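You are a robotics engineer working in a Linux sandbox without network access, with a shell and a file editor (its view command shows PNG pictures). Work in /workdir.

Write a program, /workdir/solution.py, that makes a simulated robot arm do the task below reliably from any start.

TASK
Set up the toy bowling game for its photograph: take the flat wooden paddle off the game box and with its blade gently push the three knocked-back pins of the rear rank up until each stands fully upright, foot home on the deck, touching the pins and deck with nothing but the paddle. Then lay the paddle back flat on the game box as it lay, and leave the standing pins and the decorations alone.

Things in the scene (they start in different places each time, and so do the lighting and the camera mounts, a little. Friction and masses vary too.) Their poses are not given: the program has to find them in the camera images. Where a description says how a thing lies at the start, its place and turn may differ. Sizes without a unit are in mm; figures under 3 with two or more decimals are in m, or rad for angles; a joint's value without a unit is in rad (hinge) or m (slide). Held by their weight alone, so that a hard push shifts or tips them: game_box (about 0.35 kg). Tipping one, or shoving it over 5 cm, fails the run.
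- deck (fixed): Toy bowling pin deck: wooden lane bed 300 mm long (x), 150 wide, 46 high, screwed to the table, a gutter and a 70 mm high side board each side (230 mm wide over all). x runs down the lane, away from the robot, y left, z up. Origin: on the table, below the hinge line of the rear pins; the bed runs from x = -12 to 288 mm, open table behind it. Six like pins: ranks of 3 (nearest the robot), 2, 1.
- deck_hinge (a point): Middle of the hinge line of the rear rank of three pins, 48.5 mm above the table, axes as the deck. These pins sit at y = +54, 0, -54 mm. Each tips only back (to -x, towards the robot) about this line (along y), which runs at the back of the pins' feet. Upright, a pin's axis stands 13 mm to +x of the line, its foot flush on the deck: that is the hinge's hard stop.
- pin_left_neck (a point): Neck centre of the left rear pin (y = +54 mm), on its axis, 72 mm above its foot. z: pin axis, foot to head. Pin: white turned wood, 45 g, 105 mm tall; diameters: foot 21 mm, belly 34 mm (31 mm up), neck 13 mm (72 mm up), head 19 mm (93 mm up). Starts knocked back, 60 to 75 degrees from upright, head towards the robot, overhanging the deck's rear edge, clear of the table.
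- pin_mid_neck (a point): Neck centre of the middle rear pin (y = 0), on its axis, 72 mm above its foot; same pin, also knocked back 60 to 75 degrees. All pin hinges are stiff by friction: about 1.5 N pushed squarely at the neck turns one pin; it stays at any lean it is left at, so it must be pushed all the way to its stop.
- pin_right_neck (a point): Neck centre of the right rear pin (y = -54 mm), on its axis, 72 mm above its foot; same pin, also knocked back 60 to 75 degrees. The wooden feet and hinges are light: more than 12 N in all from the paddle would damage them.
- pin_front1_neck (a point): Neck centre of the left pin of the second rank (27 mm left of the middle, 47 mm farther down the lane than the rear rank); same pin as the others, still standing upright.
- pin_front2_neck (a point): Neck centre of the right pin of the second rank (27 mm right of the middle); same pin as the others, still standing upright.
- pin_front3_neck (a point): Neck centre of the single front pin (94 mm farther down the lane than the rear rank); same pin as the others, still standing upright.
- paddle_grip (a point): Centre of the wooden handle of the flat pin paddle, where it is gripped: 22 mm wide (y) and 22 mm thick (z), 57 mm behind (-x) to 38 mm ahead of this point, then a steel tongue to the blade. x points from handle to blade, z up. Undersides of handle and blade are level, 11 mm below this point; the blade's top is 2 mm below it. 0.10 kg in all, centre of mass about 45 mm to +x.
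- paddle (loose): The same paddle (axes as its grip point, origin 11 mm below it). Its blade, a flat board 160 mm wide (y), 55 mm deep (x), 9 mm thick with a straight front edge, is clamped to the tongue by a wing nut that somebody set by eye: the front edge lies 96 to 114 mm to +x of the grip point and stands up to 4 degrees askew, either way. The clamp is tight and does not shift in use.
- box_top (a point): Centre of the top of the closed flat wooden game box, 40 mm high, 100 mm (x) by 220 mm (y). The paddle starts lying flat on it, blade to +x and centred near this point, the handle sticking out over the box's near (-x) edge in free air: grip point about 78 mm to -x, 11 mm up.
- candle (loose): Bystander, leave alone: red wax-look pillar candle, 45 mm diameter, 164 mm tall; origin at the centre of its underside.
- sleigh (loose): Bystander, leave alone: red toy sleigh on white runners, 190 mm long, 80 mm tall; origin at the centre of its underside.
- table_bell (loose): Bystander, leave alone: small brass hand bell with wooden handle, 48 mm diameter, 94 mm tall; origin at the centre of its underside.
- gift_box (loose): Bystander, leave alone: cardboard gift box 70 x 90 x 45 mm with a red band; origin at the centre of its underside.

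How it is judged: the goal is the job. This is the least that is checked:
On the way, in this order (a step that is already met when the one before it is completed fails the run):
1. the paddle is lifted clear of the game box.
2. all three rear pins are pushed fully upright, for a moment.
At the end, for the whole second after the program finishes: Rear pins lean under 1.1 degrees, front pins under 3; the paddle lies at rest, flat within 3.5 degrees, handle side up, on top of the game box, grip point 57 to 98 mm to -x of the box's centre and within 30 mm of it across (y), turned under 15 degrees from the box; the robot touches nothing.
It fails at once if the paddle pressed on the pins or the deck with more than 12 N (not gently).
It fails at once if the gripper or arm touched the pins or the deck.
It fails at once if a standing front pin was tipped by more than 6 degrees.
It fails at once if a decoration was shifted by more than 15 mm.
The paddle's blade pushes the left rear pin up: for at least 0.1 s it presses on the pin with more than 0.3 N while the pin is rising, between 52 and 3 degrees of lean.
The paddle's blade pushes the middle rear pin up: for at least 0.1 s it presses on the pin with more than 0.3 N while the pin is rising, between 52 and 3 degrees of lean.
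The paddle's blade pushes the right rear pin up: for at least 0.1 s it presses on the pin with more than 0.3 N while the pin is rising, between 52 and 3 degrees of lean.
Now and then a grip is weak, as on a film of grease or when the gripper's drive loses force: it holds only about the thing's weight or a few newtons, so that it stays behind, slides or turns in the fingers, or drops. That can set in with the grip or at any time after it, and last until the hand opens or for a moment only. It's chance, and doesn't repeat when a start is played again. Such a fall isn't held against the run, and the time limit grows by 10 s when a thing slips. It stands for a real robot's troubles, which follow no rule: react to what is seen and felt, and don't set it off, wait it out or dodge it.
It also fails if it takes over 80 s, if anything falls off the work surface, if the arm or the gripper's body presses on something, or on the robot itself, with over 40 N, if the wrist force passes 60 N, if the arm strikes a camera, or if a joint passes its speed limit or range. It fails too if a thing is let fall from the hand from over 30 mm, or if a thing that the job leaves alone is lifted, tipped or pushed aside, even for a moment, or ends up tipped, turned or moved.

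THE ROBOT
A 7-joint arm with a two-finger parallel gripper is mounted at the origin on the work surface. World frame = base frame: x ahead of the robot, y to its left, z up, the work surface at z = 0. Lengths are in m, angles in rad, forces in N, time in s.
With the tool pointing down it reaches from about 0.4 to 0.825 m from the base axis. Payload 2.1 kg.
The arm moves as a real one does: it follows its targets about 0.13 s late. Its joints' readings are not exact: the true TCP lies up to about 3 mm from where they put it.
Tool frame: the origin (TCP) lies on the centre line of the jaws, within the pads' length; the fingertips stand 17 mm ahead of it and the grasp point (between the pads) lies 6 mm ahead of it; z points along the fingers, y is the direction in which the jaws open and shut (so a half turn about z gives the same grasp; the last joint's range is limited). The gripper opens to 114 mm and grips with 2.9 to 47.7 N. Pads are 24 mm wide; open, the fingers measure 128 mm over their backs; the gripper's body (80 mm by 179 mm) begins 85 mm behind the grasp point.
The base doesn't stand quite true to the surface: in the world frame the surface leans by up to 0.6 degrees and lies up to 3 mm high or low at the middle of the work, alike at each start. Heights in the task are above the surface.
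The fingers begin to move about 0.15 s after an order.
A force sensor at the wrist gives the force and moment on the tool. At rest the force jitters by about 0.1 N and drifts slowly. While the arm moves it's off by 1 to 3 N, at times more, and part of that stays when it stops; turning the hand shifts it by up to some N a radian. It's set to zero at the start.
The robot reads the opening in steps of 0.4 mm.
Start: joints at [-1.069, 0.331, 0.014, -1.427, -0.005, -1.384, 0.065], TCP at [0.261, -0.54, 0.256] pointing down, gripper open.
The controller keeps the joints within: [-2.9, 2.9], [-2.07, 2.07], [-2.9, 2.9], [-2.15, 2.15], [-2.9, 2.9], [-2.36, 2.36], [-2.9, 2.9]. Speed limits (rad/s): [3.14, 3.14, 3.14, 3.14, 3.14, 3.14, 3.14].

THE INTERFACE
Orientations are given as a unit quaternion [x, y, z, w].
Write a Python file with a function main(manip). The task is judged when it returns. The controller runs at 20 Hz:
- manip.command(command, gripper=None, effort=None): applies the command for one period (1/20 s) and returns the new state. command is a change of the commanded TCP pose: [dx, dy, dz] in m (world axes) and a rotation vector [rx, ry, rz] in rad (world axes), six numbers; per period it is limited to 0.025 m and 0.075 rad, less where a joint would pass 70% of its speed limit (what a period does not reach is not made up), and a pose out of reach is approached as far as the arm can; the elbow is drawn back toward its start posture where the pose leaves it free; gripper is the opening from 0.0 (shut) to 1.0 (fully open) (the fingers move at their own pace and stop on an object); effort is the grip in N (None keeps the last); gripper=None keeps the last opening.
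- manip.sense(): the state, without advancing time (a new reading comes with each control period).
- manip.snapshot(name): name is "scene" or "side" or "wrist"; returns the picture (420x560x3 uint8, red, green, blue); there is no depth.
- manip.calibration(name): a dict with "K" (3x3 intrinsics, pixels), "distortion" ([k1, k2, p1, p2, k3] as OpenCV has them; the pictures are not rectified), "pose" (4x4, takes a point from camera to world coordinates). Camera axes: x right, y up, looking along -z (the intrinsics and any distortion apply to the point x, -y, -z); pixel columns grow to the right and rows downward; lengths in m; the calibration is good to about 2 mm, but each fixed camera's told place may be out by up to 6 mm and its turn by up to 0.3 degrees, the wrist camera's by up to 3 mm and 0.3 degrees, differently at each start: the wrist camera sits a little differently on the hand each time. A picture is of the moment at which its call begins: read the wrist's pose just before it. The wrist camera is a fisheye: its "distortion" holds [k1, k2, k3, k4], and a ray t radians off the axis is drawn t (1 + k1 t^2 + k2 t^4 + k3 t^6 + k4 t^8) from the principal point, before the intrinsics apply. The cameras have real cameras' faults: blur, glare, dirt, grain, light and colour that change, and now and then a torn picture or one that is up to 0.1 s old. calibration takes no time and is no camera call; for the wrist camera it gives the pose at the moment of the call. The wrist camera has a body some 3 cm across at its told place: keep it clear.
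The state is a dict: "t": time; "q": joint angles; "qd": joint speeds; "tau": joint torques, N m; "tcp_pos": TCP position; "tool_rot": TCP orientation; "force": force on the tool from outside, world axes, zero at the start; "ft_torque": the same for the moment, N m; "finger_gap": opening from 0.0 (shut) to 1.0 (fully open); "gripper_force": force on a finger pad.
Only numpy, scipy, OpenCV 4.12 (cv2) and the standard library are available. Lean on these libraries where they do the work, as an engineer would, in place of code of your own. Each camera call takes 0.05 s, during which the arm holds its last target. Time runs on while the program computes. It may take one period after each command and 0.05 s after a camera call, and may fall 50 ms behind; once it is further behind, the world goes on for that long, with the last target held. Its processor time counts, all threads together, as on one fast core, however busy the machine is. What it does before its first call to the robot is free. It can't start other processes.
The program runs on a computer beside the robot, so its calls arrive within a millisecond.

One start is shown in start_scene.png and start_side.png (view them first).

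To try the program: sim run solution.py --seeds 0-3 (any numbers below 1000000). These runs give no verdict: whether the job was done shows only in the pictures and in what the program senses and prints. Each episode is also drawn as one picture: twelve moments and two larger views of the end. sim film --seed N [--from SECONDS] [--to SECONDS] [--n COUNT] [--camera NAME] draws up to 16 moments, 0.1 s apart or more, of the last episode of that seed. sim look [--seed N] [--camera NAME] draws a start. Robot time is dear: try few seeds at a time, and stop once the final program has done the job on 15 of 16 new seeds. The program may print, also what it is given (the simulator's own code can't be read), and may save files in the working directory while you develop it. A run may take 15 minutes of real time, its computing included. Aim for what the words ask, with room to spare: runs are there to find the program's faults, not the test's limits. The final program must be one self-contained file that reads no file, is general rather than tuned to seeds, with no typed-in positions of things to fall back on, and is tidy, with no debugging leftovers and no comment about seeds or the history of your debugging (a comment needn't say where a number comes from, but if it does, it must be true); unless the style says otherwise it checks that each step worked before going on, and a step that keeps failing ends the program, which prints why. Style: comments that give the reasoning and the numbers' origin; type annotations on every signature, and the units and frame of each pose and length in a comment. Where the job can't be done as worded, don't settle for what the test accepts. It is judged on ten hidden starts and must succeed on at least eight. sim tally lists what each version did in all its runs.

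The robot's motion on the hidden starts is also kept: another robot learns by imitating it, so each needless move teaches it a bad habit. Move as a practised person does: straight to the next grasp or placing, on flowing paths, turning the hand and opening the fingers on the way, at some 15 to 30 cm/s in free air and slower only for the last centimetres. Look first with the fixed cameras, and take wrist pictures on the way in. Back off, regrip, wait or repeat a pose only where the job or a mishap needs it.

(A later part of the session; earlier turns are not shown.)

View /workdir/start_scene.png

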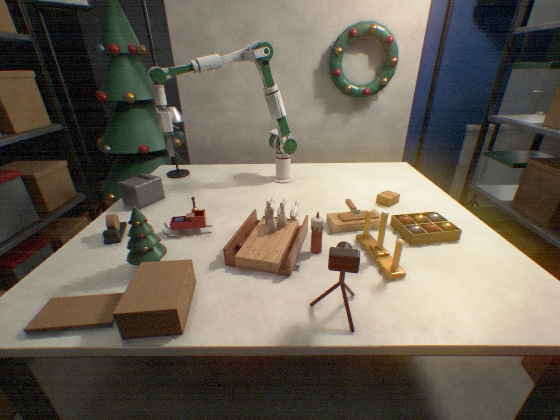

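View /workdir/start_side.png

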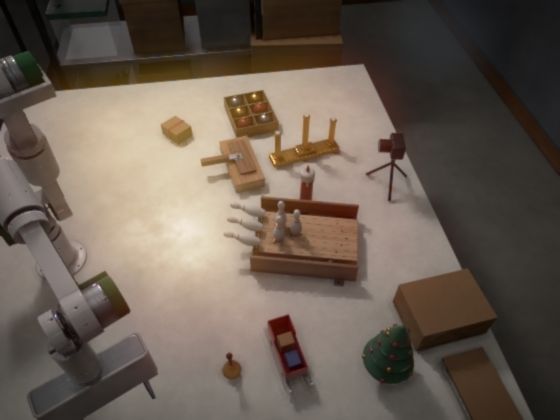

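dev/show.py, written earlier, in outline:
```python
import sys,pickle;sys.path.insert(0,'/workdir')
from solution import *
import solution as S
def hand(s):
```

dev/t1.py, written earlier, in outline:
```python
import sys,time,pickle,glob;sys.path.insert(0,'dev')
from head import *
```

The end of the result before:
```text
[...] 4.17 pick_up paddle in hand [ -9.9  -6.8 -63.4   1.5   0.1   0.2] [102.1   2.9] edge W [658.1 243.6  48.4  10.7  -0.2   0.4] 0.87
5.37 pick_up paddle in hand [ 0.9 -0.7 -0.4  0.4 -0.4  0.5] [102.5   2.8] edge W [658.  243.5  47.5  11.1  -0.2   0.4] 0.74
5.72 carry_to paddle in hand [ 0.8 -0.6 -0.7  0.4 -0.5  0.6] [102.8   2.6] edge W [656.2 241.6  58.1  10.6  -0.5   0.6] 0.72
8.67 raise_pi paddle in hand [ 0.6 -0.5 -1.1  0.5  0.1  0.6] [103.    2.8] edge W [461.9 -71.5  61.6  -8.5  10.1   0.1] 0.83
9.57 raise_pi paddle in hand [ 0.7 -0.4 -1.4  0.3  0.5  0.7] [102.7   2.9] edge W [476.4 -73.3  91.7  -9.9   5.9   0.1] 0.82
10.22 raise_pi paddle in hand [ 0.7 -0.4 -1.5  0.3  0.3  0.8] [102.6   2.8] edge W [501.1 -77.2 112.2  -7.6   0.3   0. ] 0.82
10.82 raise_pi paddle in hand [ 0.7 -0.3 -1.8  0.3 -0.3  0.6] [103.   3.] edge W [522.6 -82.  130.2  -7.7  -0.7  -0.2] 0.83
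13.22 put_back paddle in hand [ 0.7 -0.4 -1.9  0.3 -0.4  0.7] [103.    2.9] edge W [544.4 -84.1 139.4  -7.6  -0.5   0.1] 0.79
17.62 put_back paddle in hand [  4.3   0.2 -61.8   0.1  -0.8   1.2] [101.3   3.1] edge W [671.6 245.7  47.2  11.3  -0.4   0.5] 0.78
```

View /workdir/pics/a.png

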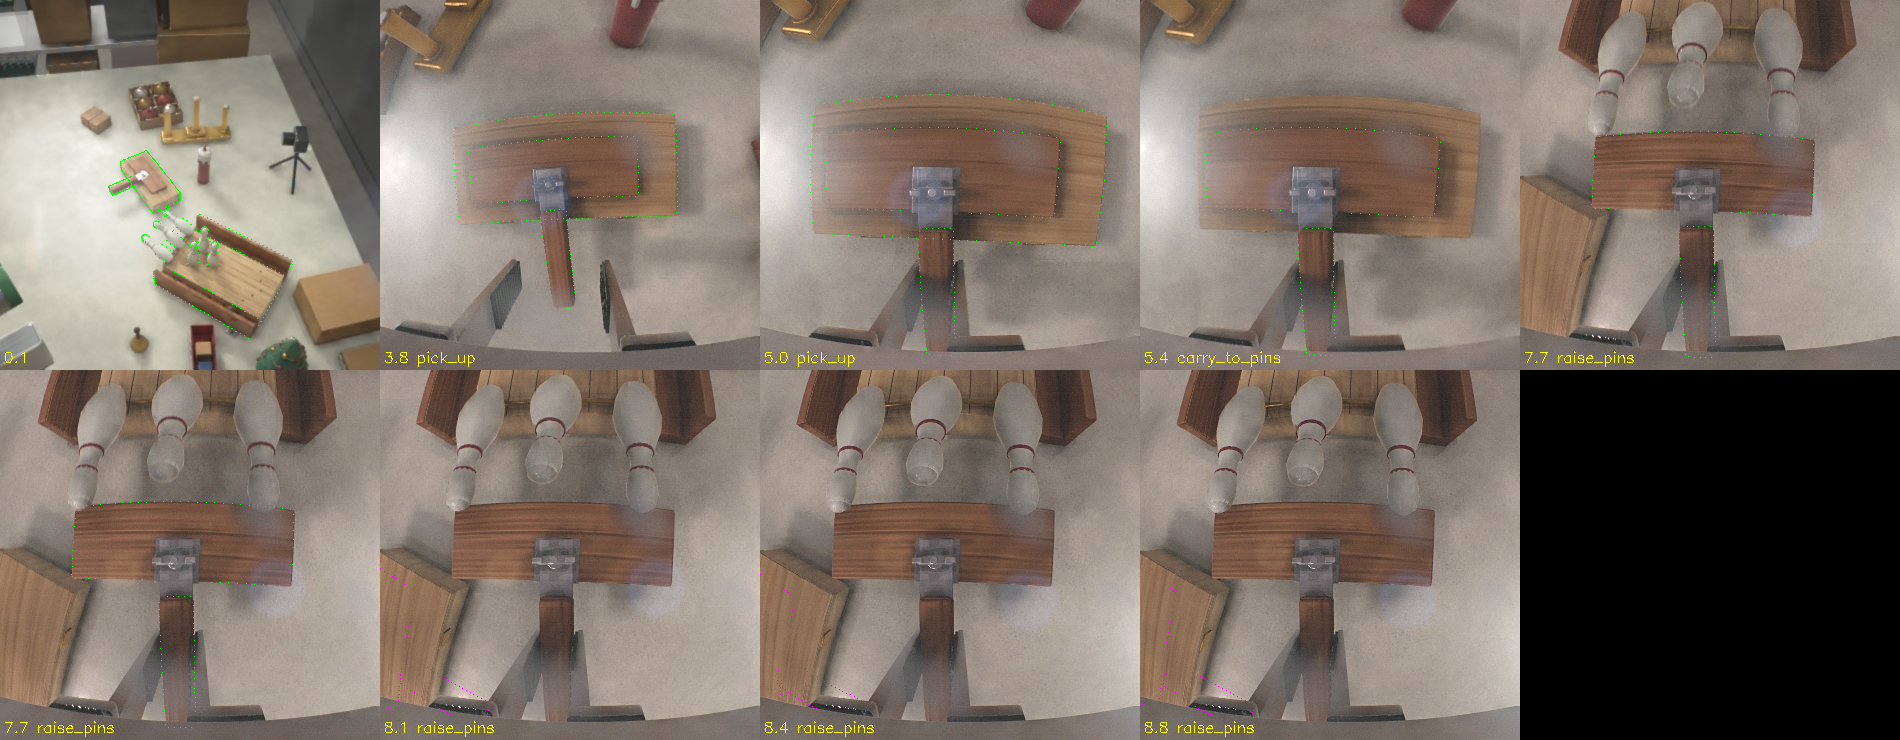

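```bash
cd /workdir; cat > dev/t4.py <<'E'
from show import *
import t1
log,pics=pickle.load(open('/workdir/data/s4.pkl','rb'));O=[]
for p in pics:
    F={f[0]:f for f in p['fits']}
    if p['cam']=='wrist' and 'deck_shape' in F:
        v=View(p['im'],p['cal']);P=F['paddle_shape'][2];v.hide(to_pose(P)@blade_frame(*P[6:]),BLADE_BLOCK)
        g=F['deck_shape'][1].copy();g[:4]=.6793,-.0129,0,-27.2*DEG
        for z in(0,-.005):
          g[2]=z
          s=v.search(deck_shape,g,nearby(g,.021,.003),g[3]+np.array([-2,0,2])*DEG,5)[0]
          f=v.fit(deck_shape,s,[0.005,0.005,0.005,0.02,0.005,0.005,0.1,0.1,0.1]);print(s[:6]*U,f.values[:6]*U,f.values[6:]/DEG,f.support)
        O.append(t1.draw(v,[(deck_shape,f.values)],2)[0:640,420:1060])
cv2.imwrite('/workdir/pics/a.png',np.vstack([np.hstack(O[:3]),np.hstack(O[2:5])]))
E
python3 dev/t4.py
```

View /workdir/pics/a.png

```text
[685.3  -6.9   0.  -27.2  -0.   -0. ] [686.403  -8.329  -8.176 -27.554   0.023   0.225] [69.077 77.826 69.215] 0.39285714285714285
[685.3  -6.9  -5.  -29.2  -0.   -0. ] [686.348  -8.475  -7.934 -27.518  -0.012   0.148] [69.027 77.705 72.466] 0.4074074074074074
[682.3  -6.9   0.  -27.2  -0.   -0. ] [683.046  -6.431  -8.54  -25.9     0.219   0.035] [53.431 55.052 54.9  ] 0.7326732673267327
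[685.3  -6.9  -5.  -27.2  -0.   -0. ] [683.052  -6.442  -8.605 -25.892   0.188   0.034] [53.273 54.831 54.906] 0.7326732673267327
[685.3  -6.9   0.  -27.2  -0.   -0. ] [682.223  -6.101  -8.512 -25.833   0.201   0.089] [31.531 32.822 33.2  ] 0.8466666666666667
[685.3  -6.9  -5.  -27.2  -0.   -0. ] [682.226  -6.132  -8.574 -25.831   0.209   0.071] [31.491 32.85  33.227] 0.84
[679.3  -6.9   0.  -25.2  -0.   -0. ] [681.992  -6.084  -8.541 -25.933   0.362   0.096] [17.237 18.528 20.263] 0.8145695364238411
[679.3  -6.9  -5.  -25.2  -0.   -0. ] [681.934  -6.049  -8.538 -25.934   0.382   0.098] [17.259 18.525 20.248] 0.8266666666666667
[679.3  -3.9   0.  -27.2  -0.   -0. ] [680.719  -5.478  -7.313 -25.908   0.72    0.249] [-0.716 -0.184  0.676] 0.7037037037037037
[682.3  -6.9  -5.  -27.2  -0.   -0. ] [680.666  -5.49   -7.141 -25.889   0.802   0.242] [-0.585 -0.064  0.795] 0.7037037037037037
```

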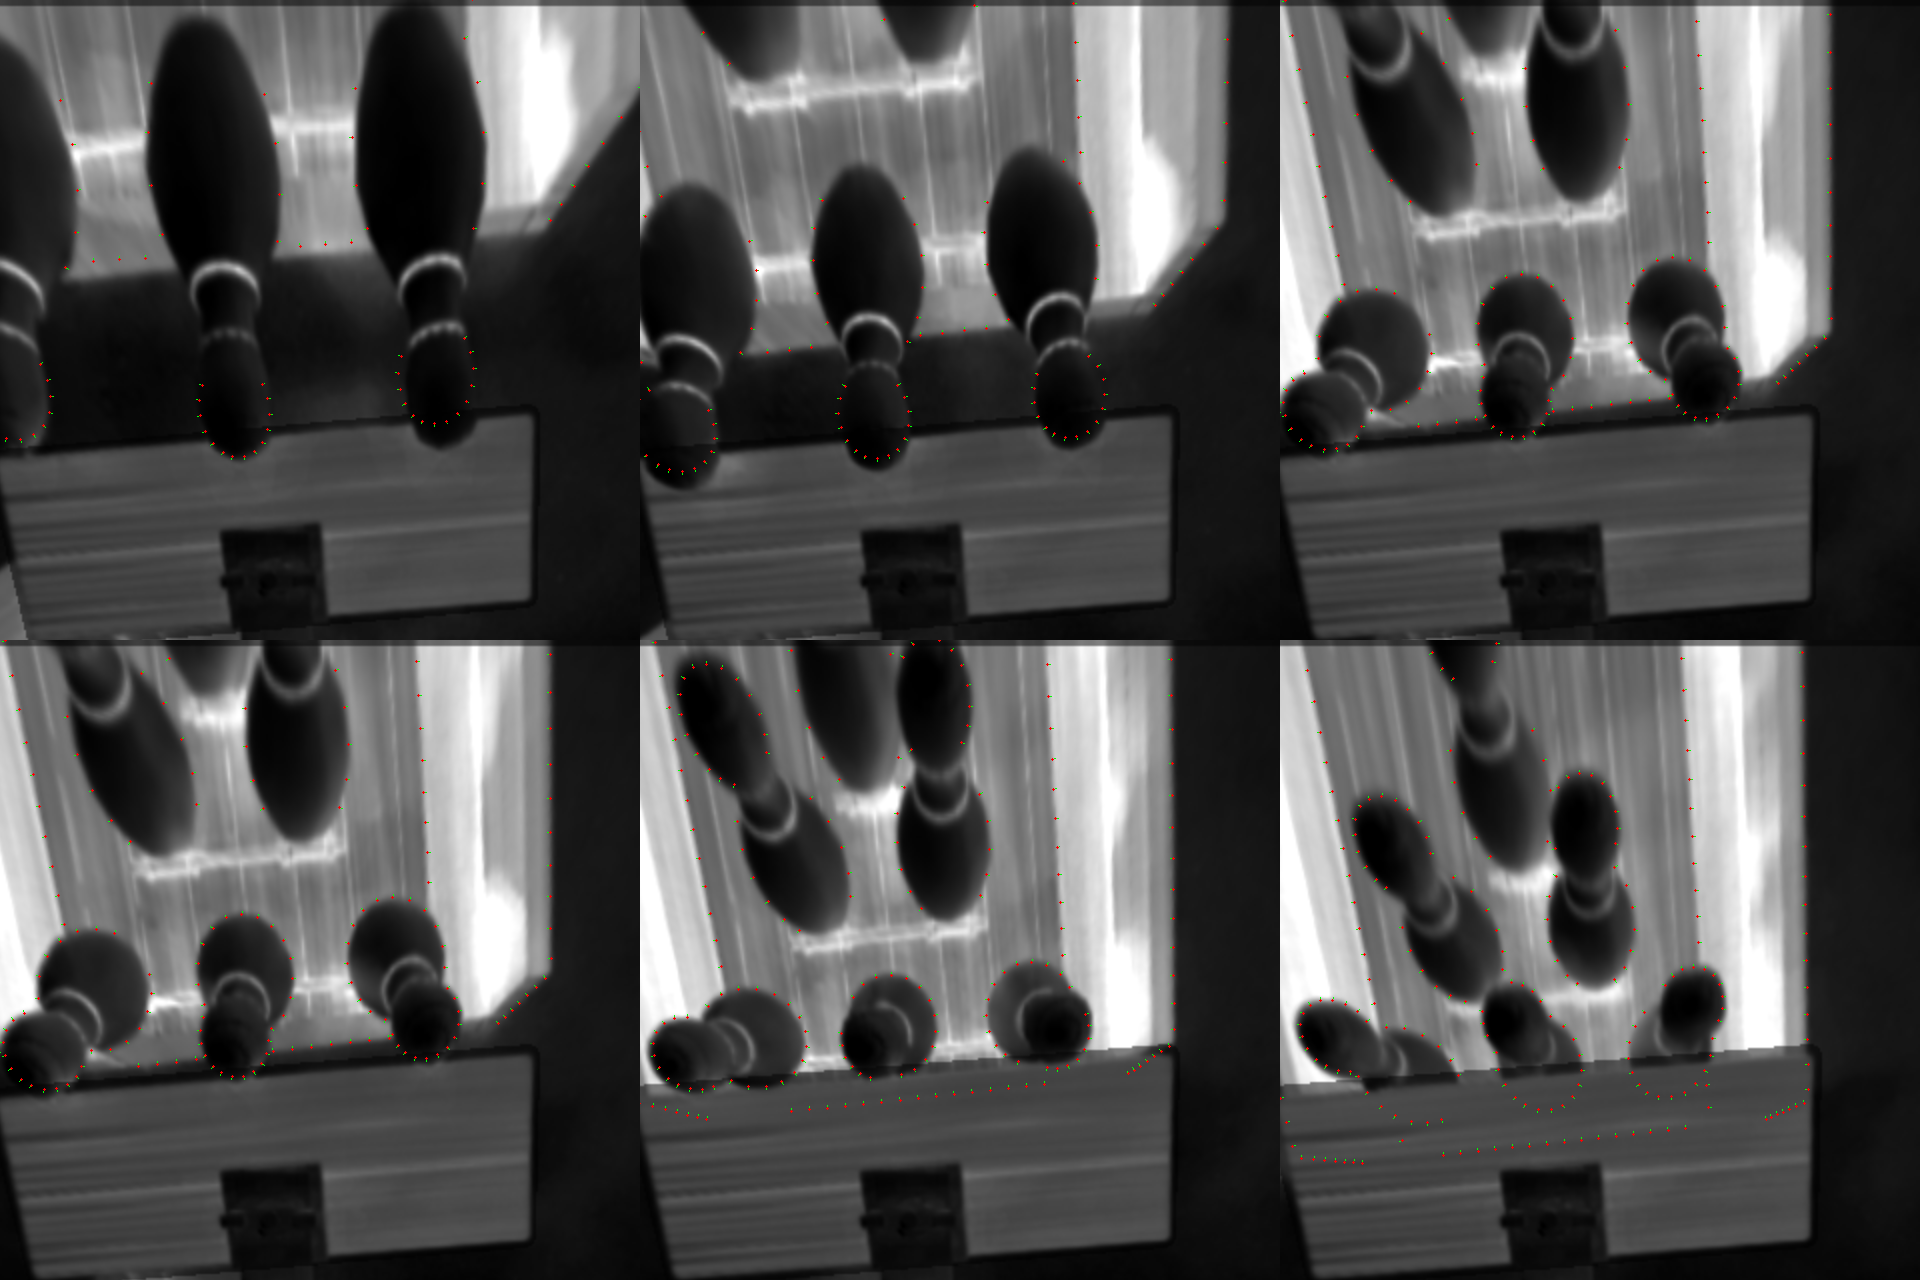

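```bash
cd /workdir; cat > dev/t5.py <<'E'
from show import *
np.set_printoptions(precision=2)
for k in sys.argv[1:]:
    log,pics=pickle.load(open(f'/workdir/data/s{k}.pkl','rb'))
    I=[i for i,s in enumerate(log) if s['tag']=='press_home']
    if not I:continue
    j=[i for i,s in enumerate(log) if s['tag']=='raise_pins'][0]
    M0=np.mean([s['ft_torque'] for s in log[j-3:j+1]],0);F0=np.mean([s['force'] for s in log[j-3:j+1]],0)
    P=[f[2] for p in pics if p['tag']=='raise_pins' for f in p['fits'] if f[0]=='paddle_shape'][-1];R=pose(yaw=P[3]+P[7])[:3,:3]
    L=[];T=[]
    for s in log[I[0]:I[-1]+3]:
        m=(s['ft_torque']-M0)@R;r=np.array([P[6]*np.cos(P[7]),-P[6]*np.sin(P[7])+.04*np.sin(P[7])])
        fx,fy=-m[1]/.21,m[0]/.21
        L.append(-fx);T.append(m[2]-(r[0]*fy-r[1]*fx))
    A=[np.linalg.norm(s['force']-F0) for s in log[j:I[0]]];B=[((s['ft_torque']-M0)@R)[1]/.21 for s in log[j:I[0]]]
    print(k,'arc max F %.1f load %.1f'%(max(A),max(B)),'n',len(I),'peak',((log[I[-1]]['force']-F0)@R),'\n load',np.array(L)[[0,5,10]],np.array(L[-12:]),'\n twist',np.array(T)[[0,5,10]],np.array(T[-12:]))
E
python3 dev/t5.py 0 4 29 31 44; python3 dev/show.py 44 17 18 | tail -22; python3 - <<'E'
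import pickle
for k in (0,4,28,29,31,44):
    log,_=pickle.load(open(f'/workdir/data/s{k}.pkl','rb'))
    print(k,[(round(s['t'],2),round(s['gripper_force'])) for s in log if s['tag'] not in('pick_up',) and 0<s['gripper_force']<44])
E
```

```text
0 arc max F 5.2 load 4.0 n 26 peak [-8.39  0.76  1.8 ] 
 load [3.22 3.22 3.11] [3.11 3.24 4.   4.87 5.69 6.31 6.89 7.23 7.4  7.49 7.54 7.6 ] 
 twist [-0.   -0.   -0.01] [-0.02 -0.04 -0.06 -0.07 -0.06 -0.06 -0.06 -0.06 -0.06 -0.05 -0.06 -0.05]
4 arc max F 5.2 load 3.7 n 25 peak [-8.23 -1.24  3.14] 
 load [2.99 2.96 2.8 ] [2.74 3.04 3.61 4.21 4.89 5.48 6.   6.3  6.43 6.46 6.48 6.46] 
 twist [0.01 0.02 0.01] [0.01 0.03 0.07 0.12 0.16 0.2  0.24 0.25 0.25 0.26 0.26 0.25]
29 arc max F 4.7 load 4.8 n 26 peak [-6.82 -0.56  1.41] 
 load [3.77 3.76 3.73] [3.69 3.74 4.24 5.   5.81 6.43 6.99 7.27 7.41 7.46 7.53 7.64] 
 twist [-0.02 -0.   -0.  ] [-0.01 -0.    0.03  0.02  0.02  0.01  0.01  0.    0.01  0.01  0.02  0.02]
31 arc max F 5.2 load 3.8 n 26 peak [-6.98  0.97  1.19] 
 load [3.04 2.98 2.96] [2.99 3.27 3.59 4.01 4.7  5.62 6.08 6.31 6.42 6.44 6.45 6.35] 
 twist [ 0.   -0.    0.01] [-0.    0.01 -0.02 -0.06 -0.11 -0.11 -0.13 -0.12 -0.13 -0.13 -0.14 -0.15]
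44 arc max F 4.9 load 4.7 n 27 peak [-7.49  0.75  2.13] 
 load [3.58 3.26 3.  ] [3.56 4.07 4.72 5.4  5.86 6.31 6.74 6.95 6.98 7.04 7.05 7.02] 
 twist [-0.   -0.02 -0.  ] [-0.04 -0.05 -0.04 -0.04 -0.04 -0.04 -0.05 -0.04 -0.06 -0.05 -0.05 -0.06]
13.44 put_back deck_shape [ 622.  -145.1   -2.5   20.1    0.2    0.5] [-0.2 -0.   0.7] 0.66
18.14 put_back paddle in hand [  5.8   2.3 -63.6  -0.6   4.4   0.2] [96.9  3.1] edge W [631.7 284.6  46.7   5.3  -0.6   0.4] 0.94
17.04 put_back [529.8 276.3  50.    2.8  -5.    0.2] [-0.   0.  -0.6] F [-0.7 -0.5 -1.4] M [ 1.7 11.7  2.2] 22.1 47.7 q4 -1.77
17.09 put_back [529.8 276.3  49.5   2.8  -5.    0.2] [-0.   0.  -0.6] F [-1.5 -0.3  2.2] M [ 1.6 15.9  2.8] 22.1 47.7 q4 -1.77
17.14 put_back [530.  276.4  49.4   2.9  -5.1   0.2] [0. 0. 0.] F [-2.1 -0.1  4.7] M [ 1.4 15.9  1.9] 22.1 47.7 q4 -1.77
17.19 put_back [530.  276.4  49.3   2.8  -5.1   0.2] [0. 0. 0.] F [-2.4 -0.3  6. ] M [ 0.4 17.8  1.9] 22.1 47.7 q4 -1.77
17.24 put_back [530.  276.4  49.3   2.8  -5.1   0.2] [0. 0. 0.] F [-2.8 -0.4  6.7] M [-0.3 16.   1.5] 22.1 47.7 q4 -1.77
17.29 put_back [529.9 276.5  48.5   2.8  -5.1   0.2] [0. 0. 0.] F [-0.1 -0.7  0.2] M [3.  2.9 1.5] 24.7 0.0 q4 -1.77
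17.34 put_back [529.6 276.2  47.9   2.8  -5.1   0.2] [0. 0. 0.] F [-0.5 -0.4  0.1] M [2.  4.2 2.1] 30.4 0.0 q4 -1.77
17.39 put_back [529.3 276.   47.5   2.8  -5.    0.1] [0. 0. 0.] F [-0.9 -0.3  0.5] M [0.7 6.9 2. ] 36.5 0.0 q4 -1.77
17.44 put_back [529.3 276.   47.3   2.8  -5.    0.1] [0. 0. 0.] F [-0.2 -0.1  0.2] M [3.2 2.2 2. ] 43.0 0.0 q4 -1.77
17.49 put_back [528.9 275.8  47.    2.8  -5.    0.1] [0. 0. 0.] F [-0.9 -0.1 -0. ] M [1.2 5.7 2.2] 49.9 0.0 q4 -1.77
17.54 put_back [528.8 275.7  46.9   2.8  -4.9   0.1] [-0.1 -0.   0.8] F [-0.9  0.   0.4] M [1.3 4.  1.9] 55.9 0.0 q4 -1.77
17.59 put_back [528.6 275.6  46.9   2.8  -4.9   0.1] [-0.2 -0.   2.5] F [-0.4  0.2 -0.1] M [2.4 2.9 2.2] 58.6 0.0 q4 -1.77
17.64 put_back [528.1 275.4  47.1   2.8  -4.8   0.1] [-0.4 -0.   4.1] F [-0.7 -0.4  0.2] M [1.5 4.  2.3] 59.4 0.0 q4 -1.77
17.69 put_back [527.3 275.1  48.    2.8  -4.7  -0. ] [-0.5 -0.   5.8] F [-0.7  0.4 -0.2] M [1.1 4.8 2. ] 59.7 0.0 q4 -1.77
17.74 put_back [526.7 274.9  51.2   2.9  -4.6  -0. ] [-0.6 -0.   7.4] F [-1.6  0.6 -1.1] M [1.2 5.  2.7] 60.1 0.0 q4 -1.77
17.79 put_back [526.5 274.9  56.7   2.9  -4.6  -0. ] [-0.8 -0.1  9.1] F [-2.1 -0.4 -1.2] M [1.3 4.4 2. ] 60.1 0.0 q4 -1.76
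17.84 put_back [526.2 275.1  64.1   2.8  -4.7  -0. ] [-0.9 -0.1 10.3] F [-0.2 -0.9 -0.9] M [1.7 3.9 1.8] 60.1 0.0 q4 -1.76
17.89 put_back [525.9 275.2  73.    2.8  -4.8   0. ] [-0.8 -0.1  9.1] F [-0.1  0.3 -0.2] M [0.8 4.4 1.7] 60.1 0.0 q4 -1.75
17.94 put_back [525.5 275.4  82.5   2.9  -4.8   0. ] [-0.6 -0.   7.4] F [-0.3  1.   0.3] M [0.8 4.5 2.2] 60.1 0.0 q4 -1.75
17.99 put_back [525.1 275.6  91.6   2.8  -4.9   0.1] [-0.5 -0.   5.8] F [-0.5  0.8  1.5] M [0.6 4.5 1.1] 60.1 0.0 q4 -1.74
0 []
4 []
28 [(7.22, 16)]
29 []
31 []
44 [(7.89, 16)]
```

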